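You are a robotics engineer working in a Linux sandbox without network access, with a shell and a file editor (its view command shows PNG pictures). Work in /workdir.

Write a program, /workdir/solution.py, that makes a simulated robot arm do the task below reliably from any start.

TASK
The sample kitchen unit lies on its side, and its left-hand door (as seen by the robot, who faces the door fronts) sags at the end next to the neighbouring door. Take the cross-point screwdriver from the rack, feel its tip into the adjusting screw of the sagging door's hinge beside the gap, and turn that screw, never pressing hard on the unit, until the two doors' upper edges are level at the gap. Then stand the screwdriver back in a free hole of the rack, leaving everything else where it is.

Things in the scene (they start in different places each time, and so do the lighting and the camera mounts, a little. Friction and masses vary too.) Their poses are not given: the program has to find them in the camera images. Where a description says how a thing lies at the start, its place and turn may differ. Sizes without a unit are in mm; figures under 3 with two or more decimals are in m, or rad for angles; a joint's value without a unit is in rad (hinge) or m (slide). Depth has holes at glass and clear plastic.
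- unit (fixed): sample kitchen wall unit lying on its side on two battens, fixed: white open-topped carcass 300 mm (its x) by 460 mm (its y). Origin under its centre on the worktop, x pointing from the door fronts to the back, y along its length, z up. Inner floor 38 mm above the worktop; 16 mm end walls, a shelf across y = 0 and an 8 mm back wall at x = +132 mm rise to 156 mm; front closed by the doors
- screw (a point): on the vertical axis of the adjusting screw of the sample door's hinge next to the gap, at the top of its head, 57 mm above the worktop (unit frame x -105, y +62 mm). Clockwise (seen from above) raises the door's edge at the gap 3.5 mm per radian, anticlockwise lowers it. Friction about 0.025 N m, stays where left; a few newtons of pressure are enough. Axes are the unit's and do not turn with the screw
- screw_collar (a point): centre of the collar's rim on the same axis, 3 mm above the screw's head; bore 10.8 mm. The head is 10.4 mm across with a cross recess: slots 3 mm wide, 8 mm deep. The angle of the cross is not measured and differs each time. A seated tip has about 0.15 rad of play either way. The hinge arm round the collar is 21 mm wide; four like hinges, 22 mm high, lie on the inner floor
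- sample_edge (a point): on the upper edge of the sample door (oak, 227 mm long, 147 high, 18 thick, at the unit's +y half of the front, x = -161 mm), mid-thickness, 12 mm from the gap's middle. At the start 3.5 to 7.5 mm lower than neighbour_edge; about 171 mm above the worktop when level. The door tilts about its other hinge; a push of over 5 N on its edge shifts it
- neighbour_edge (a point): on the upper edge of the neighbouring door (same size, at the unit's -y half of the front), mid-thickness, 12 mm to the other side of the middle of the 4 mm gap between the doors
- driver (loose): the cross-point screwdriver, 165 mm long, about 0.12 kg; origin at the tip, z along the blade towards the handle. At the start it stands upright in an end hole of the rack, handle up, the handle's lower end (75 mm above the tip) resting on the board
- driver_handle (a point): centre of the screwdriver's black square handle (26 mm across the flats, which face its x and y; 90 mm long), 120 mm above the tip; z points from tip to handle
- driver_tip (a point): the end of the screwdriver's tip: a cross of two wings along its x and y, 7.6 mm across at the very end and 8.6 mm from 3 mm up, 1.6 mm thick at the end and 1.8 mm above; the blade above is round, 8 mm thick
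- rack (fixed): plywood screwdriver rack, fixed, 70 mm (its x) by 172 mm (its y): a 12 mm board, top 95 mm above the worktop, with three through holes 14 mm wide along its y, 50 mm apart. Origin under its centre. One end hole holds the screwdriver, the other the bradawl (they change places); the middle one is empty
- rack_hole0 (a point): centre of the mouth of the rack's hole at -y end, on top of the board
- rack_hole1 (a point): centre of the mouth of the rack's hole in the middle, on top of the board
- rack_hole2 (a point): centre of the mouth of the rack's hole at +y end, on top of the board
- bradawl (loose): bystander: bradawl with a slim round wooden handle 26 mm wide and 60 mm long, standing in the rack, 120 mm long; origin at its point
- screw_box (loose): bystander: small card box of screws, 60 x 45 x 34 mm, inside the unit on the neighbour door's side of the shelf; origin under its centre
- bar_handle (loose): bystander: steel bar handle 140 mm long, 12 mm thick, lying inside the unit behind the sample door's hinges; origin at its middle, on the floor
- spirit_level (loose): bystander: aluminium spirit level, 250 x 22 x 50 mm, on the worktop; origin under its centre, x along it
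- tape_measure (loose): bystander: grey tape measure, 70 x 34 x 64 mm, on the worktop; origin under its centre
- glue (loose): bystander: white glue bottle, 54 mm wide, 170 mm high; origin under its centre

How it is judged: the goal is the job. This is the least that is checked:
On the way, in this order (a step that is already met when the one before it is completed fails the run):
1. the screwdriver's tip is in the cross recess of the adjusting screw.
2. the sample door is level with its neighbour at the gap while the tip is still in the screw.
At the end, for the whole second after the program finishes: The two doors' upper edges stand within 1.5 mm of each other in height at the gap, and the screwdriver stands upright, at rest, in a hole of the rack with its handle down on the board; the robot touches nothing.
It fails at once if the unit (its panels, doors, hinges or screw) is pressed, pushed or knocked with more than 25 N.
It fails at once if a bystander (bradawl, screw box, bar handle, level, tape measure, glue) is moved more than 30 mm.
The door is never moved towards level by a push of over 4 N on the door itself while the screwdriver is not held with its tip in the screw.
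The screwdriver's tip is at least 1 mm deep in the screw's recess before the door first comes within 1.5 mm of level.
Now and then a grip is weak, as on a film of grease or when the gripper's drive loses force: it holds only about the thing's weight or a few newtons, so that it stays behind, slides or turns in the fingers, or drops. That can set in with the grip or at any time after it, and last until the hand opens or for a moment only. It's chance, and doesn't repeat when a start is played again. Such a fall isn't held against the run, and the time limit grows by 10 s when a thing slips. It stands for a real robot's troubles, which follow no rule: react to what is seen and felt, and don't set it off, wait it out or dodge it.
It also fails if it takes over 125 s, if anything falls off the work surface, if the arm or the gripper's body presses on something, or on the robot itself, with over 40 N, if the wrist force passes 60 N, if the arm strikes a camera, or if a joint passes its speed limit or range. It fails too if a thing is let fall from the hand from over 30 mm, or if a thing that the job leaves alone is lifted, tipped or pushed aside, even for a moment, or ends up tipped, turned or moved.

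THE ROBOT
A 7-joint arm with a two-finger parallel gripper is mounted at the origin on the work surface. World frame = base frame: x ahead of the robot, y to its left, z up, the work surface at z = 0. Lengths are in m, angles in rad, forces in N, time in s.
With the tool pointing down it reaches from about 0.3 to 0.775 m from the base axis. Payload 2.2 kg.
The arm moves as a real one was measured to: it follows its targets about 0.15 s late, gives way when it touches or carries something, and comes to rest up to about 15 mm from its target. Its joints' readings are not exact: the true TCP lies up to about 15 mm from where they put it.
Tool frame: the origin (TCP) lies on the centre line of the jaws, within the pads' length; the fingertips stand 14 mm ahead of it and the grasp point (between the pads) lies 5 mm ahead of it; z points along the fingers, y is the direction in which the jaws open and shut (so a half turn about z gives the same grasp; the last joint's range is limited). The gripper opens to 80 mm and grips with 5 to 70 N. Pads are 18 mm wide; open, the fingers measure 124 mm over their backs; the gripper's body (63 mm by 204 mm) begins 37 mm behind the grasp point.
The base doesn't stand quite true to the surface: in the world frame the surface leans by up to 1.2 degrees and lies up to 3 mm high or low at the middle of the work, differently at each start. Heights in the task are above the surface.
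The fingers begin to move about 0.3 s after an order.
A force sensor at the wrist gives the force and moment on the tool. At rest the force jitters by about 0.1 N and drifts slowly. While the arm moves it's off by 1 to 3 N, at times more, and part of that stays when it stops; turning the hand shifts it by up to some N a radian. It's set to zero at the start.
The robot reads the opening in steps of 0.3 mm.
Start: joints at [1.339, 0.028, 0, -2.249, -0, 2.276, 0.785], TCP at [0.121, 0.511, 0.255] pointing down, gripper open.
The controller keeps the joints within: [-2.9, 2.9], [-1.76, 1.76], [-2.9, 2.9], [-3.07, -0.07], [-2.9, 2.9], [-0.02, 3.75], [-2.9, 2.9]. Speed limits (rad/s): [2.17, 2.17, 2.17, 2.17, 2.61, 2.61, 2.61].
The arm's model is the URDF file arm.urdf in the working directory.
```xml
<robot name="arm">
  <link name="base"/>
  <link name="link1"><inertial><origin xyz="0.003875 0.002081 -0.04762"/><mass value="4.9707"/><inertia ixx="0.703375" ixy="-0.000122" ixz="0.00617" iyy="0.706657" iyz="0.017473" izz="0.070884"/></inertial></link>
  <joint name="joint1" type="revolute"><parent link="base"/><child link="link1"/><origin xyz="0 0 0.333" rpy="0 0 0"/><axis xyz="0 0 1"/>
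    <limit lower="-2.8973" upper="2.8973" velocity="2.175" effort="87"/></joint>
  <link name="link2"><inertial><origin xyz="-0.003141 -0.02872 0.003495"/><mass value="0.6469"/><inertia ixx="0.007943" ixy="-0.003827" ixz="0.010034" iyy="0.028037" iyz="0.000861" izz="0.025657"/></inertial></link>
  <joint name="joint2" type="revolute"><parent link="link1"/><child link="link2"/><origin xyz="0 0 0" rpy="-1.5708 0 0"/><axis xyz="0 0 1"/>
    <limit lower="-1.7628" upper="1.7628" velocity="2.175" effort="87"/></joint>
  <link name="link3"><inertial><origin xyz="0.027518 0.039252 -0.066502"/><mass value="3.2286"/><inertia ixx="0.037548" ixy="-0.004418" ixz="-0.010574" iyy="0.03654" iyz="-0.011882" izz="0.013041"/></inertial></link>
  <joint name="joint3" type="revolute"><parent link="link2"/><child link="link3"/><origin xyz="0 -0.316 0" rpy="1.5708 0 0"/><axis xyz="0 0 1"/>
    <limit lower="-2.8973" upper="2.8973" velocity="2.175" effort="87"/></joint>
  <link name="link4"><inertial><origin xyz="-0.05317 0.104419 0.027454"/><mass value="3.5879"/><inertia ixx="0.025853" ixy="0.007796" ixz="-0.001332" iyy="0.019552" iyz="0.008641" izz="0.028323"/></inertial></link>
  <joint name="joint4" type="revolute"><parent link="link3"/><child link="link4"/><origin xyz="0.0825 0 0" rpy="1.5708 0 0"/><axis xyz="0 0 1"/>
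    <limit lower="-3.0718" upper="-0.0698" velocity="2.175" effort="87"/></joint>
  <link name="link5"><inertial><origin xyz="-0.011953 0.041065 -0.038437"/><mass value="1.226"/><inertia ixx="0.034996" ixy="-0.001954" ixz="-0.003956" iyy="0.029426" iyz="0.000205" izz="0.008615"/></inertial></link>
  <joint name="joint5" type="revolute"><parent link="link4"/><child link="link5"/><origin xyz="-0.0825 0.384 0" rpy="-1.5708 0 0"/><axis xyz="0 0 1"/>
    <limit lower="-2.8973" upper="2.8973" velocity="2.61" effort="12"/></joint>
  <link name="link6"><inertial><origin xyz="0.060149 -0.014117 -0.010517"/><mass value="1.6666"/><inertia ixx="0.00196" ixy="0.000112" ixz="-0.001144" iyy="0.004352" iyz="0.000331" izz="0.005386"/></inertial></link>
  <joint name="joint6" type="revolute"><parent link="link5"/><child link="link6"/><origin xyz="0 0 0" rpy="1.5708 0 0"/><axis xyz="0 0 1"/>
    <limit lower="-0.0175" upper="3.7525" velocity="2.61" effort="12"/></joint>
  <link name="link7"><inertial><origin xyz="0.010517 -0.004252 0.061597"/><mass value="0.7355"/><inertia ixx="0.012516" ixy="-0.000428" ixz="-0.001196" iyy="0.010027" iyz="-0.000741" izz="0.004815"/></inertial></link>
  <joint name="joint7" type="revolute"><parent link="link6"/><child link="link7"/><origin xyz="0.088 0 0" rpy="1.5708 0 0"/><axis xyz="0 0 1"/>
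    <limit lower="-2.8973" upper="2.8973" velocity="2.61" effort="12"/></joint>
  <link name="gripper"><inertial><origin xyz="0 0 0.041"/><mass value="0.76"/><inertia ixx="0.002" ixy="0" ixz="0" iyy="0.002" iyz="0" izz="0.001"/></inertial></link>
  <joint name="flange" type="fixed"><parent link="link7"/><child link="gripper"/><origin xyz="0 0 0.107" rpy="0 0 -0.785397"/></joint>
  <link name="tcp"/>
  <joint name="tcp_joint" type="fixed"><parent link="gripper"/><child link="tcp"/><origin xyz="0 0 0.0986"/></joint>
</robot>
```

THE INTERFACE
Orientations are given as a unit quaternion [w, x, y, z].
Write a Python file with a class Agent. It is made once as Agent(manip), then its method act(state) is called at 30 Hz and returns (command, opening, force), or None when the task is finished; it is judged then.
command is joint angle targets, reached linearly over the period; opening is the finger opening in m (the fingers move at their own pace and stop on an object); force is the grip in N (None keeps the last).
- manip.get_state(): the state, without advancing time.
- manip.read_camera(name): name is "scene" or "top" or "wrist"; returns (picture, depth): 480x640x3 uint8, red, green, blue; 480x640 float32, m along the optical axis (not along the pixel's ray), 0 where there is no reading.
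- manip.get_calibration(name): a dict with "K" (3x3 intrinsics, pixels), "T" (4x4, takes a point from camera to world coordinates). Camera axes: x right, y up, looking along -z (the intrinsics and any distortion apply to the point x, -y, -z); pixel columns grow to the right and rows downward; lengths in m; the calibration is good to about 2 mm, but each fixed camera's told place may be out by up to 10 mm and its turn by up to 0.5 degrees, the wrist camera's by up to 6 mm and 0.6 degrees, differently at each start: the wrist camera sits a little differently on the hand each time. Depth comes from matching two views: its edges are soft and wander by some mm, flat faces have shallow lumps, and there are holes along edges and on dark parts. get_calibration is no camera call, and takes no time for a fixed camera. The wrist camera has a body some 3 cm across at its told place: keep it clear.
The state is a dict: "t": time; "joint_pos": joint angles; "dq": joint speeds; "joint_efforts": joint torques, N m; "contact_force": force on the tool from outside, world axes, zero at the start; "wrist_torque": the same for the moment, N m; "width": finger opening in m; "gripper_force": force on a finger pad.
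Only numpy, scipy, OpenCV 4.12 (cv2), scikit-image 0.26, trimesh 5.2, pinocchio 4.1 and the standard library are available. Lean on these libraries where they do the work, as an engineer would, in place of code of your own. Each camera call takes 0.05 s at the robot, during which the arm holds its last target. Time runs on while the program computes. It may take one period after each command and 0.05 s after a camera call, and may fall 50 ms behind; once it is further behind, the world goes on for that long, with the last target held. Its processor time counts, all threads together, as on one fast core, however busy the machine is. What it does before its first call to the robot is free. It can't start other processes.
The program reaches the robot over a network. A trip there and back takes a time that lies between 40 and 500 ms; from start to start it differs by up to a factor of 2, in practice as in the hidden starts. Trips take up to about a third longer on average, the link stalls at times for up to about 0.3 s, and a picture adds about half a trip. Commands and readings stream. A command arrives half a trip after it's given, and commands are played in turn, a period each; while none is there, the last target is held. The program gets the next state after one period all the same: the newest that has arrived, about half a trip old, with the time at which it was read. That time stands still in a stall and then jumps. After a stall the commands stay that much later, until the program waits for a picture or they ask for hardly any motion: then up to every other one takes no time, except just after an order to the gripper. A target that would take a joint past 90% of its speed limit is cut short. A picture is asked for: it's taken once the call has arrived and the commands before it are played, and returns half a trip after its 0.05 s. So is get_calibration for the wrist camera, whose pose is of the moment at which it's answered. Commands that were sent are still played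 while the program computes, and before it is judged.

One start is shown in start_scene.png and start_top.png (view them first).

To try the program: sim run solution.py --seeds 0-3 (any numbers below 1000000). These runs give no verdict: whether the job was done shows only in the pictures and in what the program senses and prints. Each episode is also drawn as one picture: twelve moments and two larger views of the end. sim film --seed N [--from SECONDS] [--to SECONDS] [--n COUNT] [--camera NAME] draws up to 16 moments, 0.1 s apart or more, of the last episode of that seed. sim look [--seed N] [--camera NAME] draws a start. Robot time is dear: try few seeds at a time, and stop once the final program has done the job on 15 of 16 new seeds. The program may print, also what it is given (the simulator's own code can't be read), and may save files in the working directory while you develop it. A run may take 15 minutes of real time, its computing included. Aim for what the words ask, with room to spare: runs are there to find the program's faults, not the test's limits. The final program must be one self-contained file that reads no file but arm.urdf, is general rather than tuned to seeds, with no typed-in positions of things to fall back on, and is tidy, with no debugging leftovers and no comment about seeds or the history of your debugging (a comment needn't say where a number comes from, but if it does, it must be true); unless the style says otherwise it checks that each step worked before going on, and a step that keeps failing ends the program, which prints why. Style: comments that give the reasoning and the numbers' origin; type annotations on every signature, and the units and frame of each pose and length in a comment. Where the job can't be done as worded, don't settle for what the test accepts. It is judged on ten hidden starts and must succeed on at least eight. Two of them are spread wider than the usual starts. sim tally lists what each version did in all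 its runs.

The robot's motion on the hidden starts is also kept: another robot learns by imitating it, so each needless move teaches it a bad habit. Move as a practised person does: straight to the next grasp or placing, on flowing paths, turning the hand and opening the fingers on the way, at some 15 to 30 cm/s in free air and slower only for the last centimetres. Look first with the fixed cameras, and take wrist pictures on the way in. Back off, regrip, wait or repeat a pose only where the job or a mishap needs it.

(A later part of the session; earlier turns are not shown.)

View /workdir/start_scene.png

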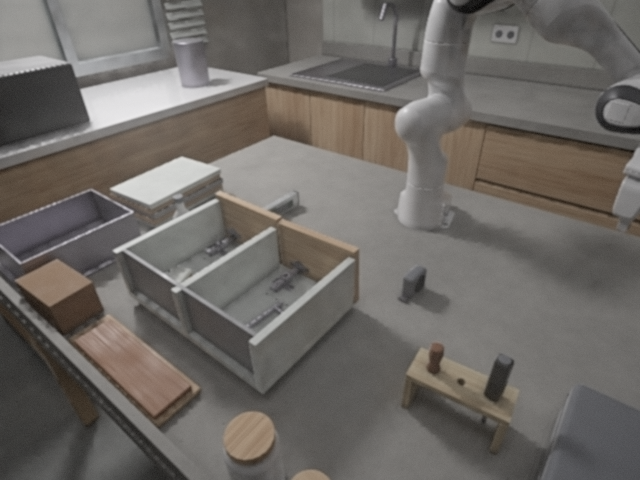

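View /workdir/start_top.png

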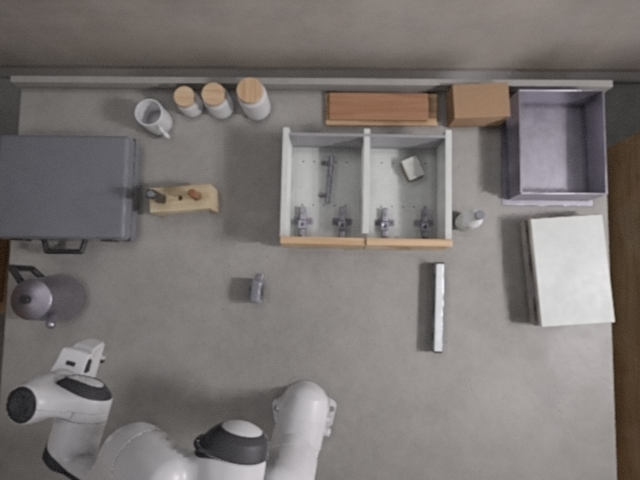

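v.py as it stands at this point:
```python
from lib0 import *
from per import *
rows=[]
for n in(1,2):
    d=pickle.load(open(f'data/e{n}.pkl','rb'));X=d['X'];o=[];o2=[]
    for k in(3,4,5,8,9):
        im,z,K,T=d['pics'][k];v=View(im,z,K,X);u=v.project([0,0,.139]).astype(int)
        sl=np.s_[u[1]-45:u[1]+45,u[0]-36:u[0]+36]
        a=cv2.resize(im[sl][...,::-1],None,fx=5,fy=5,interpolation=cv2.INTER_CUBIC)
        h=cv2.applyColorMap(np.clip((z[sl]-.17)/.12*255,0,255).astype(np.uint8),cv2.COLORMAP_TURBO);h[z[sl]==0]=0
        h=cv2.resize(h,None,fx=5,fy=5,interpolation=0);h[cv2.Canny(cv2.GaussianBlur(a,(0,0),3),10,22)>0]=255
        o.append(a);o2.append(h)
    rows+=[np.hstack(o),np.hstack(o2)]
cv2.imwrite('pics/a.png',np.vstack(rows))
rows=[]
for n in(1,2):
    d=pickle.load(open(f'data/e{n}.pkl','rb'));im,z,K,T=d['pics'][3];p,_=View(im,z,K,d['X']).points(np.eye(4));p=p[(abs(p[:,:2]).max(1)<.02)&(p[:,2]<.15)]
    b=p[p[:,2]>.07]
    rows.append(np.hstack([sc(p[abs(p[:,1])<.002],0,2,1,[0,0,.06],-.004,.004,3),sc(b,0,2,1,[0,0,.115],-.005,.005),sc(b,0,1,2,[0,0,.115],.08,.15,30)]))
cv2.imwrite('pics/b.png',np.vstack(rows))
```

```bash
cd /workdir; cat > solution.py <<'E'
"""Level a sagging cabinet door by turning its hinge screw with a screwdriver.

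The top camera finds the unit and the rack. All that needs precision is measured in the wrist
camera, which sees the screwdriver and its target in one picture, so that the errors of the
joint readings and of the camera's mount cancel.

Lengths are in m, angles in rad, forces in N, moments in N m and times in s. A pose is a 4x4
matrix, in the world (base) frame unless another is named. The unit, rack and driver frames are
those of the task. The worktop frame is the world frame tilted and lifted onto the surface.
"""
from collections import deque
from collections.abc import Callable, Generator, Sequence
from dataclasses import dataclass
from typing import Any

import cv2
import numpy as np
import pinocchio as pin
from numpy.linalg import inv, norm
from numpy.typing import ArrayLike
from scipy import ndimage
from scipy.optimize import least_squares
from scipy.special import expit

cv2.setNumThreads(1)  # All threads' time counts, so more of them only add overhead.

Array = np.ndarray
State = dict[str, Any]
Steps = Generator[None, None, Any]  # A part of the job; it yields once per control period.
Pattern = Callable[[Array, Array], Array]  # Weights over a thing's own x and y.

PERIOD = 1 / 30
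QUARTER = np.pi / 2

# The unit, in its own frame (from the task, unless marked as measured).
FLOOR_Z = 0.038
SHELF_Z = 0.156
DOOR_X, DOOR_Z = -0.161, 0.171
EDGE_Y = 0.012  # The doors are compared this far to either side of the gap.
PIVOT_Y = 0.172  # The hinge about which the sample door tilts (measured).
COLLAR = np.array([-0.105, 0.062, 0.060])  # Centre of the collar's rim.
BLOCK = (0.013, 0.0105)  # Half length (measured) and half width of the block round the collar.
BORE_RADIUS, SLOT_HALF = 0.0054, 0.0015
HEAD_DEPTH, SEAT_DEPTH = 0.003, 0.011  # The screw's head and its recess's floor, below the rim.
RISE_PER_RAD = 0.0035
PLAY = 0.15

# The rack and the driver, each in its own frame (from the task).
BOARD_Z, HOLE_Y, HOLE_RADIUS = 0.095, 0.050, 0.007
BLADE_LENGTH, DRIVER_LENGTH = 0.075, 0.165
BLADE_RADIUS, HANDLE_HALF = 0.004, 0.013

# The driver's pose in the tool frame when gripped as planned. The handle ends 6 mm short of the
# gripper's body, so that it can slide 30 mm before it leaves the pads.
GRIP = np.array([[1, 0, 0, 0], [0, -1, 0, 0], [0, 0, -1, 0.139], [0, 0, 0, 1.0]])
GRIP_FORCE = 70.0
OPENING = 0.056  # Clears the handle's 37 mm diagonal by 10 mm a side.
CARRY_Z = DOOR_Z + 0.045  # Tip above the worktop: clears the doors even after a full slide.
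LEVEL_TOLERANCE = 0.0005  # A third of what the task allows.


class Failure(Exception):
    """A step that cannot be done; it ends the program."""


class Dropped(Exception):
    """The screwdriver is no longer between the fingers."""


# ---------------------------------------------------------------------------------- geometry

def pose(position: ArrayLike = (0, 0, 0), rotation: ArrayLike = (0, 0, 0)) -> Array:
    """The pose with this position and rotation vector."""
    return pin.SE3(pin.exp3(np.array(rotation, float)), np.array(position, float)).homogeneous


def above(frame: Array, height: float, yaw: float = 0.0) -> Array:
    """The frame shifted along its own z axis and turned about it."""
    return frame @ pose((0, 0, height), (0, 0, yaw))


def transform(frame: Array, points: ArrayLike) -> Array:
    """Points given in the frame, expressed in the frame's parent."""
    return np.asarray(points) @ frame[:3, :3].T + frame[:3, 3]


def yaw_of(frame: Array) -> float:
    """The heading of the frame's x axis about its parent's z."""
    return float(np.arctan2(frame[1, 0], frame[0, 0]))


def bearing(frame: Array) -> float:
    """The direction in which the frame's origin lies from the robot's base."""
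    return float(np.arctan2(frame[1, 3], frame[0, 3]))


def nearest_quarter(angle: float, near: float) -> float:
    """The angle plus the whole quarter turns that bring it closest to `near`."""
    return angle + QUARTER * round((near - angle) / QUARTER)


def in_plan(points: Array, place: Array) -> Array:
    """The points' x and y in the frame of a thing that stands at (x, y, yaw)."""
    return transform(inv(pose((*place[:2], 0), (0, 0, place[2]))), points)[:, :2].T


def inside(points: Array, centre: ArrayLike, half: ArrayLike) -> Array:
    """Those of the points that lie in a box."""
    return points[(np.abs(points - centre) < half).all(axis=1)]


# -------------------------------------------------------------------------------- perception

@dataclass
class View:
    """A picture with its depth, intrinsics and the camera's world pose."""
    rgb: Array
    depth: Array
    intrinsics: Array
    camera: Array

    def lift(self, rows: Array, cols: Array, frame: Array) -> Array:
        """The points seen at these pixels, in the given frame."""
        k, z = self.intrinsics, self.depth[rows, cols]
        seen = np.stack([(cols - k[0, 2]) / k[0, 0] * z, (k[1, 2] - rows) / k[1, 1] * z, -z], -1)
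        return transform(inv(frame) @ self.camera, seen)

    def points(self, frame: Array, stride: int = 1, mask: Array | bool = True) -> Array:
        """The points of all pixels that have depth and lie in the mask, in the given frame."""
        rows, cols = np.nonzero(((self.depth > 0) & mask)[::stride, ::stride])
        return self.lift(rows * stride, cols * stride, frame)

    def pixels(self, frame: Array, points: Array) -> tuple[Array, Array]:
        """The rows and columns at which points of the given frame appear."""
        x, y, z = np.moveaxis(transform(inv(self.camera) @ frame, points), -1, 0)
        k = self.intrinsics
        return k[1, 2] + k[1, 1] * y / z, k[0, 2] - k[0, 0] * x / z

    def relief(self, frame: Array, x: Array, y: Array) -> Array:
        """The frame z at which the rays through its points (x, y, 0) end; NaN if unknown."""
        rows, cols = self.pixels(frame, np.stack([x, y, 0 * x], -1))
        rows = np.clip(np.rint(rows), 0, self.depth.shape[0] - 1).astype(int)
        cols = np.clip(np.rint(cols), 0, self.depth.shape[1] - 1).astype(int)
        return np.where(self.depth[rows, cols] > 0, self.lift(rows, cols, frame)[..., 2], np.nan)


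def grid(half: float, cell: float) -> Array:
    """The x and y of a square grid about the origin."""
    n = round(half / cell)
    return np.mgrid[-n:n + 1, -n:n + 1] * cell


def share(mask: Array) -> Array:
    """Weights that average over the mask."""
    return mask / mask.sum()


def correlate(image: Array, weights: Array) -> Array:
    """The weighted sum of the image about each of its cells."""
    return cv2.filter2D(image.astype(np.float32), -1, weights.astype(np.float32),
                        borderType=cv2.BORDER_CONSTANT)


def level_on(points: Array, height: float, bands: Sequence[float], name: str) -> Array:
    """The tilt and lift of the points' frame that puts their main plane at z = height."""
    if len(points) < 200:
        raise Failure(f"the {name} is not in view")
    terms = np.c_[points[:, :2], np.ones(len(points))]
    plane = np.array([0, 0, np.median(points[:, 2])])
    for band in bands:
        near = np.abs(terms @ plane - points[:, 2]) < band
        plane = np.linalg.lstsq(terms[near], points[near, 2], rcond=None)[0]
    return pose((0, 0, plane[2]), (plane[1], -plane[0], 0)) @ pose((0, 0, -height))


def find_worktop(view: View) -> Array:
    """The worktop's pose, from a fixed camera."""
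    points = inside(view.points(np.eye(4), 4), (0.4, 0, 0), (0.4, 0.6, 0.05))
    return level_on(points, 0, (0.025, 0.012, 0.006, 0.006), "worktop")


def match_plan(layers: Sequence[tuple[Array, Pattern]], half: float,
               yaws: Array) -> tuple[float, Array]:
    """The best score and place (x, y, yaw) of patterns laid over plan views of point sets."""
    cell = 0.005  # Coarser than the top camera's 3 mm pixels, so that surfaces have no gaps.
    edges = np.arange(0, 1.0, cell), np.arange(-0.8, 0.8, cell)  # All that the arm can reach.
    plans = [np.histogram2d(*points[:, :2].T, edges)[0] > 0 for points, _ in layers]
    u, v = grid(half, cell)
    found = []
    for yaw in yaws:
        x, y = np.cos(yaw) * u + np.sin(yaw) * v, np.cos(yaw) * v - np.sin(yaw) * u
        score = sum(correlate(plan, pattern(x, y)) for plan, (_, pattern) in zip(plans, layers))
        i, j = np.unravel_index(score.argmax(), score.shape)
        found.append((score[i, j], np.array([edges[0][i] + cell / 2, edges[1][j] + cell / 2, yaw])))
    return max(found, key=lambda entry: entry[0])


def find_unit(view: View, worktop: Array) -> Array:
    """The unit's pose, from the plan of its walls' upper edges in the top camera."""
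    def off_walls(x: Array, y: Array) -> Array:
        along = np.hypot(np.minimum(abs(x - DOOR_X), abs(x - 0.132)), (abs(y) - 0.23).clip(0))
        across = np.hypot(np.minimum(abs(abs(y) - 0.222), abs(y)), (abs(x) - 0.15).clip(0))
        return np.minimum(along, across)

    def walls(x: Array, y: Array) -> Array:
        distance = off_walls(x, y)
        return share(distance < 0.007) - share(abs(distance - 0.03) < 0.01)

    tops = inside(view.points(worktop), (0, 0, (SHELF_Z + DOOR_Z) / 2), (1, 1, 0.023))
    # The robot faces the door fronts, which settles the plan's near symmetry.
    score, place = match_plan([(tops, walls)], 0.32, np.radians(np.arange(-48, 49, 3)))
    if score < 0.5:  # A full match scores 1.
        raise Failure("the unit was not found")
    tops = tops[off_walls(*in_plan(tops, place)) < 0.02]
    x, y, yaw = least_squares(lambda p: off_walls(*in_plan(tops, p)), place,
                              loss="soft_l1", f_scale=0.008).x
    return worktop @ pose((x, y, 0), (0, 0, yaw))


def find_driver_hole(view: View, worktop: Array) -> Array:
    """The pose of the mouth of the rack's hole that holds the driver, from the top camera."""
    def off_board(x: Array, y: Array) -> Array:
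        return np.maximum(abs(x) - 0.035, abs(y) - 0.086)

    def board(x: Array, y: Array) -> Array:
        bare = (off_board(x, y) < 0) & (np.hypot(x, abs(y) - HOLE_Y) > 0.018)
        return share(bare) - share(abs(off_board(x, y) - 0.012) < 0.008)

    def handles(x: Array, y: Array) -> Array:
        off_hole = np.hypot(x, abs(y) - HOLE_Y)
        return share(off_hole < 0.012) - share((off_board(x, y) < 0.01) & (off_hole > 0.025))

    wooden = view.rgb[..., 0] > 1.15 * view.rgb[..., 2]
    wood = inside(view.points(worktop, mask=wooden), (0, 0, BOARD_Z), (1, 1, 0.012))
    tall = inside(view.points(worktop), (0, 0, BOARD_Z + 0.068), (1, 1, 0.038))
    score, place = match_plan([(wood, board), (tall, handles)], 0.12,
                              np.radians(np.arange(-90, 90, 6)))
    if score < 1.1:  # Either pattern alone scores 1 at most.
        raise Failure("the rack was not found")
    wood = wood[off_board(*in_plan(wood, place)) < 0.01]
    place = least_squares(lambda p: (off_board(*in_plan(wood, p)) + 0.006).clip(0), place).x
    x, y = in_plan(tall, place)
    # The driver's handle stands 30 mm taller than the bradawl's.
    end = max((-HOLE_Y, HOLE_Y),
              key=lambda e: np.sum((np.hypot(x, y - e) < 0.02) & (tall[:, 2] > BOARD_Z + 0.072)))
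    return worktop @ pose((*place[:2], 0), (0, 0, place[2])) @ pose((0, end, BOARD_Z))


def mount_error(view: View, tool: Array, width: float) -> Array:
    """How far the empty fingertips appear from where they are, in the tool frame."""
    pad_side, pad_back = 0.009, -0.004  # Faces of the 18 mm pads, which end 14 mm past the TCP.
    points = inside(view.points(tool), 0, (0.025, width / 2 + 0.025, 0.022))
    tips = points[points[:, 2] > 0.003]
    left, right = tips[tips[:, 1] > 0, 1], tips[tips[:, 1] < 0, 1]
    if min(len(left), len(right)) < 100:
        raise Failure("the wrist camera does not see both fingertips")
    error = np.array([np.percentile(tips[:, 0], 85) - pad_side,
                      (np.percentile(left, 20) + np.percentile(right, 80)) / 2, 0])
    for _ in range(3):
        x, y, z = (points - error).T
        outward = abs(y) - width / 2
        on_pad = abs(outward - 0.005) < 0.0025
        error[2] += np.median(z[on_pad & (abs(x) < 0.006)]) - pad_back
        abreast = abs(points[:, 2] - error[2] - 0.005) < 0.005
        error[0] += np.median(x[on_pad & abreast & (x > 0)]) - pad_side
        inner = abreast & (abs(x) < 0.006) & (abs(outward) < 0.004)
        error[1] += (np.median(y[inner & (y > 0)]) + np.median(y[inner & (y < 0)])) / 2
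    return error


def off_handle(points: Array) -> Array:
    """Signed distance of driver-frame points from the handle, whose edges look rounded."""
    rounding, half_length = 0.004, (DRIVER_LENGTH - BLADE_LENGTH) / 2
    beyond = (abs(points - (0, 0, BLADE_LENGTH + half_length))
              - (HANDLE_HALF, HANDLE_HALF, half_length) + rounding)
    return norm(beyond.clip(0), axis=1) + beyond.max(axis=1).clip(None, 0) - rounding


def level_on_board(view: View, hole: Array) -> Array:
    """The hole's pose, tilted and lifted onto the rack's board as the wrist camera sees it."""
    points = inside(view.points(hole, 2), 0, (0.045, 0.07, 0.028))
    return hole @ level_on(points, 0, (0.006, 0.003, 0.0015), "rack's board")


def find_standing_driver(view: View, tip: Array) -> Array | None:
    """The pose of a driver standing upright with its tip near the origin of `tip`, if any."""
    points = inside(view.points(tip, 3), (0, 0, 0.128), (0.045, 0.045, 0.043))
    cap = points[points[:, 2] > DRIVER_LENGTH - 0.006]
    if len(cap) < 40:
        return None
    x, y, _ = np.median(cap, axis=0)
    points = inside(points, (x, y, 0), (0.022, 0.022, 1))

    def misfit(p: Array) -> Array:
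        return off_handle(transform(inv(pose((*p[:2], 0), (0, 0, p[2]))), points))

    fit = min((least_squares(misfit, (x, y, yaw), loss="cauchy", f_scale=0.001, x_scale=(1, 1, 50))
               for yaw in np.arange(3) * QUARTER / 3), key=lambda result: result.cost)
    if np.median(abs(fit.fun)) > 0.0015:  # Three times the misfit of a handle that is there.
        return None
    return tip @ pose((*fit.x[:2], 0), (0, 0, fit.x[2]))


def find_grip(view: View, tool: Array) -> Array:
    """The held driver's pose in the tool frame."""
    points = inside(view.points(tool), (0, 0, 0.085), (0.07, 0.012, 0.095))
    # The pads leave the driver free only to slide and swing in the tool's xz plane. The flat of
    # the handle that faces the camera gives the swing.
    flat = inside(points, (0.013, 0, 0.02), (0.025, 0.005, 0.025))
    if len(flat) < 200:
        raise Dropped
    slope, front = least_squares(lambda p: np.polyval(p, flat[:, 2]) - flat[:, 0],
                                 (0, np.median(flat[:, 0])), loss="soft_l1", f_scale=0.0005).x
    grip = pose((front - HANDLE_HALF * np.hypot(1, slope), 0, 0), (0, np.arctan(slope), 0)) @ GRIP
    # The handle's lower end gives the slide. Soft depth edges smear it into a ramp, whose
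    # middle was measured to lie 66 mm above the tip.
    ramp = inside(transform(inv(grip), points), (0.0085, 0, 0.058), (0.003, 0.003, 0.035))
    if len(ramp) < 5:
        raise Failure("the end of the screwdriver's handle is not to be seen")
    eye = (inv(tool @ grip) @ view.camera)[:3, 3]
    along_rays = eye[2] + (ramp[:, 2] - eye[2]) * (0.0085 - eye[0]) / (ramp[:, 0] - eye[0])
    grip = above(grip, np.median(along_rays) - 0.066)
    # The round blade just above the wings places the tip: swing the driver about the pads.
    for reach in (0.008, 0.0055):
        blade = inside(transform(inv(grip), points), (0.004, 0, 0.026),
                       (reach - 0.002, reach, 0.016))
        if len(blade) < 40:
            raise Failure("the screwdriver's blade is not to be seen")
        x, y = least_squares(lambda p: norm(blade[:, :2] - p, axis=1) - BLADE_RADIUS,
                             np.median(blade[:, :2], axis=0) - (0.003, 0),
                             loss="cauchy", f_scale=0.0004).x
        pads = inv(grip)[2, 3]
        swing = np.array([y, -x, 0]) / (pads - 0.026)
        grip = grip @ pose((0, 0, pads), swing) @ pose((0, 0, -pads))
    return grip


def find_bore(view: View, frame: Array, radius: float, land: tuple[float, float],
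              reach: float, name: str) -> Array:
    """The frame shifted in its plane, by up to `reach`, onto a bore in a flat rectangular land."""
    cell = 0.0005
    x, y = grid(reach + max(land), cell)
    height = view.relief(frame, x, y)
    u, v = grid(max(land), cell)
    bore = np.hypot(u, v) < radius
    score = (correlate(abs(height) < 0.0015, share(~bore & (abs(u) < land[0]) & (abs(v) < land[1])))
             + correlate(~(height > -0.0015), share(bore)))
    score[np.maximum(abs(x), abs(y)) > reach] = 0
    if score.max() < 1.25:  # A plain face or a void scores 1, a full match 2.
        raise Failure(f"the {name} was not found")
    best = score > score.max() - 0.02
    return frame @ pose((np.median(x[best]), np.median(y[best]), 0))


def level_on_floor(view: View, collar: Array) -> Array:
    """The collar's pose, tilted and lifted to match the unit's floor in the wrist camera."""
    floor = FLOOR_Z - COLLAR[2]
    points = inside(view.points(collar, 3), (0.09, 0.05, floor), (0.12, 0.09, 0.02))
    return collar @ level_on(points, floor, (0.008, 0.003, 0.0015), "unit's floor")


def find_screw(view: View, collar: Array) -> tuple[Array, float]:
    """The collar's pose and the yaw of the cross in it, from a pose good to a millimetre or two.

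    Rays are followed down through a model of the bore and the recess, and the model is moved
    until they end where the camera says they do.
    """
    x, y = grid(0.008, 0.0004)
    height = view.relief(collar, x, y)
    hidden = ndimage.binary_dilation(height > 0.003, iterations=3)  # Behind the blade.
    known = np.isfinite(height) & ~hidden
    x, y, height = x[known], y[known], height[known]
    eye = (inv(collar) @ view.camera)[:3, 3]
    layer, blur, slot_reach = 0.001, 0.0003, 0.0047  # The last two are read off the pictures.
    depths = np.arange(layer / 2, SEAT_DEPTH, layer)[:, None]

    def misfit(p: Array) -> Array:
        u, v = x - p[0] - depths * eye[0] / eye[2], y - p[1] - depths * eye[1] / eye[2]
        a, b = abs(np.cos(p[2]) * u + np.sin(p[2]) * v), abs(np.cos(p[2]) * v - np.sin(p[2]) * u)
        in_cross = np.minimum(SLOT_HALF - np.minimum(a, b), slot_reach - np.maximum(a, b))
        room = np.where(depths < HEAD_DEPTH, BORE_RADIUS - np.hypot(u, v), in_cross)
        return -layer * expit(np.minimum.accumulate(room) / blur).sum(axis=0) - height

    fit = min((least_squares(misfit, (0, 0, yaw), loss="soft_l1", f_scale=0.001,
                             x_scale=(0.001, 0.001, 0.3), ftol=1e-4)
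               for yaw in np.arange(1, 4) * QUARTER / 3), key=lambda result: result.cost)
    return collar @ pose((*fit.x[:2], 0)), float(fit.x[2])


def door_top(view: View, collar: Array, side: int) -> Array:
    """Unit-frame (y, z) along the visible upper edge of the sample (+1) or other (-1) door."""
    points = view.points(collar @ pose(-COLLAR))
    points = inside(points, (DOOR_X, side * 0.115, DOOR_Z - 0.002), (0.004, 0.11, 0.012))
    patches = (inside(points, (DOOR_X, side * y, DOOR_Z), (1, 0.005, 1))
               for y in np.arange(EDGE_Y, 0.21, 0.01))
    # A patch on the flat top scatters by 0.6 mm; one smeared by an edge in front scatters more.
    return np.array([np.median(patch[:, 1:], axis=0) for patch in patches
                     if len(patch) > 80 and patch[:, 2].std() < 0.001]).reshape(-1, 2)


# --------------------------------------------------------------------------------------- arm

class Arm:
    """Kinematics, and joint targets that make the soft, sticky arm follow a path closely.

    Logged efforts fit springs and dampers at the joints and at the flange, acting against dry
    friction that leaves some 4 mm of dead band. So each target leads the path by the stretch
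    that gives the torque needed for damping, inertia, friction and the unmodelled load.
    """
    # Rounded fits to logged efforts: N m/rad and N m s/rad; at the flange N/m and N s/m first.
    JOINT_SPRING = np.diag([40, 30, 50, 25, 35, 25, 10.0])
    JOINT_DAMPER = np.diag([4, 6, 5, 5, 3, 2, 1.0])
    FLANGE_SPRING = np.diag([750, 750, 750, 15, 15, 15.0])
    FLANGE_DAMPER = np.diag([37, 37, 37, 2, 2, 2.0])
    FRICTION = (0.83, 1.11, 0.7, 0.92, 0.81, 0.9, 0.485)  # N m, as logged; refined on the way.
    LOAD = (-0.3, -1.4, -0.2, 0.6, 0, 0, 0)  # N m beyond the model's gravity; likewise.
    MOVED = [0, 1, 3, 4, 5, 6]  # Six joints suffice, so the third is left where it sticks.

    def __init__(self) -> None:
        self.model = pin.buildModelFromUrdf("arm.urdf")
        self.data = self.model.createData()
        self.tcp, self.flange = self.model.getFrameId("tcp"), self.model.getFrameId("gripper")
        self.q, self.speed, self.acceleration = np.zeros((3, 7))  # The path's present point.
        self.target = np.zeros(7)
        self.sliding = np.zeros(7)  # Share of each joint's friction that is fed forward, -1..1.
        self.effort_offset = np.zeros(7)  # The effort sensors' error, N m.
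        self.drag = np.c_[self.LOAD, self.FRICTION]  # Each joint's Kalman filter state, N m.
        self.drag_variance = np.tile(np.diag([0.4, 0.03]) ** 2, (7, 1, 1))
        self.recent: deque[State] = deque(maxlen=5)

    def tool(self, q: Array) -> Array:
        """The tool's pose at these joint angles."""
        pin.framesForwardKinematics(self.model, self.data, q)
        return self.data.oMf[self.tcp].homogeneous

    def jacobian(self, q: Array, frame: int) -> Array:
        """A frame's Jacobian, in world axes."""
        return pin.computeFrameJacobian(self.model, self.data, q, frame, pin.LOCAL_WORLD_ALIGNED)

    def solve(self, tool: Array, q: Array) -> Array:
        """The joint angles for a tool pose, from angles that are nearly right."""
        q = q.copy()
        for _ in range(3):
            now = self.tool(q)
            error = np.r_[tool[:3, 3] - now[:3, 3], pin.log3(tool[:3, :3] @ now[:3, :3].T)]
            q[self.MOVED] += np.linalg.solve(self.jacobian(q, self.tcp)[:, self.MOVED], error)
        return q

    def impedance(self, q: Array) -> tuple[Array, Array]:
        """The controller's stiffness and damping in joint space."""
        j = self.jacobian(q, self.flange)
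        return (self.JOINT_SPRING + j.T @ self.FLANGE_SPRING @ j,
                self.JOINT_DAMPER + j.T @ self.FLANGE_DAMPER @ j)

    def gravity(self, q: Array) -> Array:
        """The joint torques that bear the model's weight."""
        return pin.computeGeneralizedGravity(self.model, self.data, q).copy()

    def learn(self, state: State) -> None:
        """Refine load and friction from the efforts of the joints that slide in free air."""
        if self.recent and state["t"] <= self.recent[-1]["t"]:
            return
        self.recent.append(state)
        times = np.array([s["t"] for s in self.recent])
        if len(times) < 5 or np.ptp(times) > 6 * PERIOD:
            return
        bend, speed, q = np.polyfit(times - times[2], [s["joint_pos"] for s in self.recent], 2)
        acceleration = 2 * bend
        surplus = (np.mean([s["joint_efforts"] for s in self.recent][1:4], axis=0)
                   - pin.rnea(self.model, self.data, q, speed, acceleration))
        # The load drifts as the arm travels, and efforts are least sure in brisk motion.
        self.drag_variance[:, 0, 0] += 0.3 ** 2 * norm(speed) * PERIOD
        noise = 0.08 ** 2 + (0.3 * norm(speed[:6])) ** 2 + (0.15 * norm(acceleration[:6])) ** 2
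        for j in np.flatnonzero(abs(speed) > 0.002 + 2 * PERIOD * abs(acceleration)):
            terms, variance = np.array([1, np.sign(speed[j])]), self.drag_variance[j]
            gain = variance @ terms / (terms @ variance @ terms + noise)
            self.drag[j] += gain * (surplus[j] - terms @ self.drag[j])
            variance -= np.outer(gain, terms @ variance)

    def add_weight(self, weight: float) -> None:
        """Allow for a weight, in N, that the hand takes up (or, if negative, puts down)."""
        self.drag[:, 0] += weight * self.jacobian(self.q, self.tcp)[2]

    def rest_at(self, state: State) -> None:
        """Go on from where the arm has come to rest; its springs' torque is then known."""
        self.q = np.array(state["joint_pos"])
        springs = self.impedance(self.q)[0] @ (self.target - self.q)
        self.effort_offset = state["joint_efforts"] - self.gravity(self.q) - springs

    def command(self) -> Array:
        """The joint target for the path's present point."""
        stiffness, damping = self.impedance(self.q)
        # Friction is fed forward for all but creeping motion, and eased in over two periods.
        self.sliding += np.clip(np.clip(self.speed / 0.0005, -1, 1) - self.sliding, -0.5, 0.5)
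        inertia = (pin.rnea(self.model, self.data, self.q, self.speed, self.acceleration).copy()
                   - self.gravity(self.q))
        torque = (damping @ self.speed + inertia + self.drag[:, 0] - self.effort_offset
                  + self.drag[:, 1] * self.sliding)
        self.target = self.q + np.linalg.solve(stiffness, torque)
        return self.target


@dataclass
class Leg:
    """A straight stretch of the driver's path, which may start before the last one has ended."""
    goal: Array  # The driver's world pose.
    speed: float = 0.28  # Cruising speed, m/s.
    overlap: float = 0.0  # s
    turn_rate: float = 1.6  # rad/s, well inside the joints' limits.


def blend(start: Array, legs: Sequence[Leg]) -> list[Array]:
    """The poses, a period apart, along the legs; overlapping legs add up to a rounded corner."""
    ramp = 0.45  # Time to reach cruising speed.
    parts, here, end = [], start, 0.0
    for leg in legs:
        shift = leg.goal[:3, 3] - here[:3, 3]
        turn = pin.log3(leg.goal[:3, :3] @ here[:3, :3].T)
        cruise = max(norm(shift) / leg.speed, norm(turn) / leg.turn_rate, 0.2)
        begin = max(end - leg.overlap, 0.0)
        parts.append((shift, turn, begin, cruise))
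        here, end = leg.goal, max(end, begin + cruise + ramp)
    times = np.arange(PERIOD, end + PERIOD, PERIOD)
    window = share(np.hanning(round(ramp / PERIOD) + 1)[1:-1])
    path = [start.copy() for _ in times]
    for shift, turn, begin, cruise in parts:
        progress = np.convolve(np.clip((times - begin) / cruise, 0, 1), window)
        for point, done in zip(path, progress):
            point[:3, 3] += done * shift
            point[:3, :3] = pin.exp3(done * turn) @ point[:3, :3]
    return path


# --------------------------------------------------------------------------------------- job

class Agent:
    """Does the job as one generator, which `act` advances by a period at a time."""

    def __init__(self, manip: Any) -> None:
        self.manip = manip
        self.arm = Arm()
        self.state: State = {}
        self.opening = OPENING
        self.grip = GRIP  # The driver's pose in the tool frame, as planned or as last seen.
        self.holding = False
        self.touching = False  # Whether the efforts may include a contact.
        self.lag = 0.0  # From giving a command to reading its effect.
        self.intrinsics = np.eye(3)  # The wrist camera's, and its pose in the tool frame.
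        self.mount = np.eye(4)
        # World poses, as last seen: the worktop, the collar's rim (with the unit's axes) and
        # the mouth of the driver's hole (with the rack's).
        self.worktop = self.collar = self.hole = np.eye(4)
        self.neighbour_z = self.pivot_z = DOOR_Z  # Heights of the doors' edges, unit frame.
        self.job = self.run()

    def act(self, state: State) -> tuple[Array, float, float] | None:
        """The next joint target, finger opening and grip force, or None at the end."""
        self.state = state
        if not self.touching:
            self.arm.learn(state)
        try:
            next(self.job)
        except StopIteration:
            return None
        except Failure as reason:
            print(f"Stopped: {reason}.")
            return None
        return self.arm.command(), self.opening, GRIP_FORCE

    def tool(self) -> Array:
        """The tool's pose by the newest joint readings."""
        return self.arm.tool(self.state["joint_pos"])

    def driver_in(self, frame: Array) -> Array:
        """The held driver's pose in the given frame."""
        return inv(frame) @ self.tool() @ self.grip

    def look_from(self, camera: str) -> View:
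        """A picture from a fixed camera."""
        calibration = self.manip.get_calibration(camera)
        return View(*self.manip.read_camera(camera), calibration["K"], calibration["T"])

    def look(self) -> View:
        """A wrist picture. It is taken once all commands are played, so the arm is at rest."""
        asked = self.state["t"]
        rgb, depth = self.manip.read_camera("wrist")
        self.state = self.manip.get_state()
        # A picture takes a trip and a half, and a command shows about 0.1 s after one trip.
        self.lag = min((self.state["t"] - asked) / 1.5, 0.7) + 0.1
        self.arm.rest_at(self.state)
        view = View(rgb, depth, self.intrinsics, self.tool() @ self.mount)
        if self.holding:
            self.grip = find_grip(view, self.tool())
        return view

    def move(self, *legs: Leg) -> Steps:
        """Take the driver, or the place for it between the fingers, along the legs."""
        arm, path = self.arm, [self.arm.q]
        for driver in blend(arm.tool(arm.q) @ self.grip, legs):
            path.append(arm.solve(driver @ inv(self.grip), path[-1]))
        path = np.array(path + [path[-1]] * 3)
        if (path < arm.model.lowerPositionLimit).any() or (path > arm.model.upperPositionLimit).any():
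            raise Failure("a pose lies beyond the joints' range")
        speeds = np.gradient(path, PERIOD, axis=0)
        accelerations = np.gradient(speeds, PERIOD, axis=0)
        for arm.q, arm.speed, arm.acceleration in zip(path, speeds, accelerations):
            yield

    def settle(self) -> Steps:
        """Wait until the readings show the end of the last move."""
        due = self.state["t"] + self.lag
        while True:
            before = self.state
            yield
            elapsed = self.state["t"] - before["t"]
            still = abs(self.state["joint_pos"] - before["joint_pos"]).max() < 0.003 * elapsed
            if self.state["t"] > due + (0 if still else 1.0):
                return

    def run(self) -> Steps:
        """The whole job."""
        self.arm.q = np.array(self.state["joint_pos"])
        wrist = self.manip.get_calibration("wrist")
        self.intrinsics, self.mount = wrist["K"], inv(self.tool()) @ wrist["T"]
        view = self.look_from("top")
        self.worktop = find_worktop(view)
        self.collar = find_unit(view, self.worktop) @ pose(COLLAR)
        self.hole = find_driver_hole(view, self.worktop)

        yaw = bearing(self.hole) - yaw_of(self.hole) - 0.2
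        yield from self.move(Leg(above(self.hole, 0.012, yaw)))
        view = self.look()
        self.mount = pose(-mount_error(view, self.tool(), self.state["width"])) @ self.mount
        view.camera = self.tool() @ self.mount
        board = level_on_board(view, self.hole)
        driver = find_standing_driver(view, above(board, -BLADE_LENGTH))
        board[:3, 3] = above(driver, BLADE_LENGTH)[:3, 3]
        self.collar = pose(board[:3, 3] - self.hole[:3, 3]) @ self.collar
        self.hole = board
        yield from self.grasp(driver)
        yield from self.level_door()
        yield from self.stow()

    def grasp(self, driver: Array) -> Steps:
        yaw = nearest_quarter(0, yaw_of(self.driver_in(driver)))
        yield from self.move(Leg(above(driver, 0.045, yaw), 0.15),
                             Leg(above(driver, 0, yaw), 0.10, overlap=0.45))
        self.opening, self.touching = 0.0, True
        due = self.state["t"] + self.lag + 1.5
        while self.state["t"] < due and self.state["gripper_force"] < 0.7 * GRIP_FORCE:
            yield
        self.holding, self.touching = True, False
        self.arm.add_weight(1.2)

    def carry(self, source: Array, source_z: float, goal: Array, goal_z: float) -> Steps:
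        yaw = yaw_of(self.driver_in(source))
        yield from self.move(Leg(above(source, CARRY_Z - source_z, yaw), 0.22),
                             Leg(above(goal, CARRY_Z - goal_z), overlap=0.6),
                             Leg(goal, 0.2, overlap=0.5))

    def sag(self, view: View) -> float | None:
        edge = door_top(view, self.collar, 1)
        edge = edge[edge[:, 0] < 0.12]
        if len(edge) < 2:
            return None
        lever = (PIVOT_Y - edge[:, 0]) / (PIVOT_Y - EDGE_Y)
        return self.neighbour_z - self.pivot_z - lever @ (edge[:, 1] - self.pivot_z) / (lever @ lever)

    def level_door(self) -> Steps:
        yield from self.carry(self.hole, BOARD_Z, above(self.collar, 0.05, -0.35), COLLAR[2] + 0.05)
        view = self.look()
        rough = find_bore(view, level_on_floor(view, self.collar), BORE_RADIUS, BLOCK, 0.03, "screw")
        self.collar, cross = find_screw(view, rough)
        self.neighbour_z = np.median(door_top(view, self.collar, -1)[:3, 1])
        self.pivot_z = np.polyval(np.polyfit(*door_top(view, self.collar, 1).T, 1), PIVOT_Y)
        sag = self.sag(view)
        turn = sag / RISE_PER_RAD + PLAY
        last = yaw_of(self.driver_in(self.collar)) - (2.65 - self.arm.q[6])
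        yaw = nearest_quarter(cross, last + turn + QUARTER / 2)
        print('sag', sag, 'yaw', yaw)
        yield from self.move(Leg(above(self.collar, 0.02, yaw), 0.06))
        view = self.look()
        rough = find_bore(view, level_on_floor(view, self.collar), BORE_RADIUS, BLOCK, 0.01, "screw")
        self.collar, cross = find_screw(view, rough)
        yaw = nearest_quarter(cross, yaw)
        print('yaw', yaw, self.driver_in(self.collar)[:3, 3] * 1000)
        f0 = self.state['contact_force']
        self.touching = True
        yield from self.move(Leg(above(self.collar, 0.006, yaw), 0.03),
                             Leg(above(self.collar, -0.008, yaw), 0.02, overlap=0.45))
        yield from self.settle()
        print('in', self.driver_in(self.collar)[:3, 3] * 1000, self.state['contact_force'] - f0)
        yield from self.move(Leg(above(self.collar, -0.0135, yaw), 0.02),
                             Leg(above(self.collar, -0.0135, yaw - turn), overlap=0.4, turn_rate=1.0))
        view = self.look()
        print('turned', self.driver_in(self.collar)[:3, 3] * 1000, self.state['contact_force'] - f0)
        self.collar = level_on_floor(view, self.collar)
        self.collar = self.collar @ pose((*self.driver_in(self.collar)[:2, 3], 0))
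        print('sag', self.sag(view))
        self.touching = False

    def stow(self) -> Steps:
        yaw = max(yaw_of(self.tool() @ self.grip), bearing(self.hole) - 1.6) - yaw_of(self.hole)
        yield from self.carry(self.collar, COLLAR[2], above(self.hole, 0.04, yaw), BOARD_Z + 0.04)
        view = self.look()
        self.hole = find_bore(view, level_on_board(view, self.hole), HOLE_RADIUS, (0.014, 0.014), 0.02, "hole")
        yield from self.move(Leg(above(self.hole, 0.012, yaw), 0.08),
                             Leg(above(self.hole, -0.01, yaw), 0.05, overlap=0.45),
                             Leg(above(self.hole, -BLADE_LENGTH - 0.001, yaw), 0.08, overlap=0.45))
        yield from self.settle()
        print('stow', self.driver_in(self.hole)[:3, 3] * 1000, self.state['contact_force'])
        self.opening, self.holding = OPENING, False
        while self.state["width"] < 0.04:
            yield
        self.arm.add_weight(-1.2)
        yield from self.move(Leg(above(self.hole, 0.005, yaw), 0.2))
        view = self.look()
        print(inv(self.hole) @ find_standing_driver(view, above(level_on_board(view, self.hole), -BLADE_LENGTH)))
E
cat > v.py <<'E'
import pickle,time,sys
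from solution import *
np.set_printoptions(precision=2,suppress=True,linewidth=170)
for n in(0,1,2):
    d=pickle.load(open(f'data/e{n}.pkl','rb'));X=d['X'];C=d['W']@d['U']@pose(COLLAR)
    for k in (range(3,9) if n else range(1,6)):
        v=View(*d['pics'][k]);t=time.process_time()
        g=find_grip(v,v.camera@inv(X)) if n else GRIP;t1=time.process_time()
        r=find_bore(v,level_on_floor(v,C),BORE_RADIUS,BLOCK,.03,'s');t2=time.process_time();c,a=find_screw(v,r);t3=time.process_time()
        print(n,k,'tip',g[:3,3]*1000,pin.log3(g[:3,:3]@GRIP[:3,:3])*1000,'rough',(inv(C)@r)[:3,3]*1000,'fine',(inv(C)@c)[:2,3]*1000,'%.3f'%(a%QUARTER),np.diff([t,t1,t2,t3]))
        if k==3:
            print(door_top(v,c,1).T*1000,door_top(v,c,-1).T*1000,(inv(c)@find_bore(v,c@pose((0,.11,0)),BORE_RADIUS,BLOCK,.03,'s'))[:3,3]*1000)
E
python3 v.py
```

```text
0 1 tip [  0.   0. 139.] [0. 0. 0.] rough [ 0.83 -8.09  4.29] fine [ 0.4  -8.27] 1.222 [0.   0.02 0.06]
0 2 tip [  0.   0. 139.] [0. 0. 0.] rough [ 0.34 -5.4   4.24] fine [-0.07 -6.02] 1.338 [0.   0.01 0.06]
0 3 tip [  0.   0. 139.] [0. 0. 0.] rough [ 0.72 -3.66  4.22] fine [ 0.31 -3.47] 1.344 [0.   0.01 0.06]
[[ 22.53  31.96  42.05  51.89  61.97  71.99  82.06  92.04 101.93 111.  ]
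 [167.59 167.86 168.16 168.38 168.65 168.95 169.22 169.47 169.67 169.91]] [[-12.99 -19.69]
 [172.37 172.31]] [ -1. 115.  -0.]
0 4 tip [  0.   0. 139.] [0. 0. 0.] rough [ 2.12 -2.37  4.18] fine [ 1.64 -1.84] 1.286 [0.   0.03 0.24]
0 5 tip [  0.   0. 139.] [0. 0. 0.] rough [ 3.56 -2.02  4.17] fine [ 3.46 -1.29] 1.296 [0.   0.03 0.08]
1 3 tip [  1.66  -1.03 135.53] [ 7.59 24.28 -0.1 ] rough [ 11.92 -23.71  13.83] fine [ 11.07 -23.66] 0.056 [0.11 0.03 0.22]
[[ 11.96  22.05 161.88 171.99 181.87 191.83 202.12]
 [166.1  166.42 171.2  171.59 171.89 172.2  172.65]] [[-12.08 -22.02 -31.88 -41.85]
 [171.75 171.83 171.78 171.83]] [  0.  114.5  -0. ]
1 4 tip [  1.74  -1.24 135.6 ] [ 9.16 24.84 -0.12] rough [ 28.68 -22.41  13.96] fine [ 28.55 -23.13] 0.306 [0.11 0.03 0.31]
1 5 tip [  1.88  -1.25 134.95] [ 9.25 26.18 -0.13] rough [ 28.43 -22.17  13.95] fine [ 28.66 -30.93] 1.477 [0.09 0.03 0.54]
1 6 tip [  1.65  -1.23 135.45] [ 9.12 24.27 -0.13] rough [ 28.68 -22.42  13.96] fine [ 29.25 -31.02] 1.539 [0.08 0.03 0.56]
1 7 tip [  1.73  -1.48 134.47] [10.97 25.   -0.16] rough [ 12.19 -22.44  13.7 ] fine [ 11.37 -23.21] 0.081 [0.09 0.03 0.16]
1 8 tip [  1.74  -1.32 135.53] [ 9.75 24.5  -0.13] rough [ 28.18 -21.93  13.91] fine [ 28.38 -22.47] 1.460 [0.11 0.03 0.29]
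2 3 tip [  1.07  -2.35 133.28] [17.63 19.07 -0.24] rough [ -0.26 -11.47   0.85] fine [ -0.73 -11.33] 1.465 [0.1  0.03 0.19]
[[ 11.88  22.26  41.07 152.04 162.19 171.94 181.82 191.89 201.63]
 [166.09 166.4  167.07 170.37 170.64 171.   171.24 171.41 171.78]] [[-12.03 -22.06 -32.24 -41.67]
 [171.42 171.52 171.47 171.5 ]] [ -1. 114.   0.]
2 4 tip [  1.31  -2.56 134.04] [19.07 20.37 -0.25] rough [ 0.86 -9.28  0.54] fine [ 0.01 -9.76] 1.489 [0.11 0.03 0.16]
2 5 tip [  1.14  -2.59 134.06] [19.35 19.41 -0.26] rough [ 1.37 -9.03  0.61] fine [ 0.03 -9.76] 1.517 [0.1  0.03 0.17]
2 6 tip [  1.27  -2.46 134.05] [18.37 20.57 -0.25] rough [ 0.62 -9.02  0.61] fine [ 0.11 -9.72] 1.495 [0.1  0.03 0.17]
2 7 tip [  1.17  -2.35 133.31] [17.66 19.77 -0.23] rough [ 0.62 -9.27  0.61] fine [-0.18 -9.82] 1.470 [0.1  0.03 0.19]
2 8 tip [  1.22  -2.44 133.14] [18.33 20.08 -0.26] rough [17.62 -9.02  0.79] fine [16.95 -8.35] 0.015 [0.09 0.04 0.33]
```

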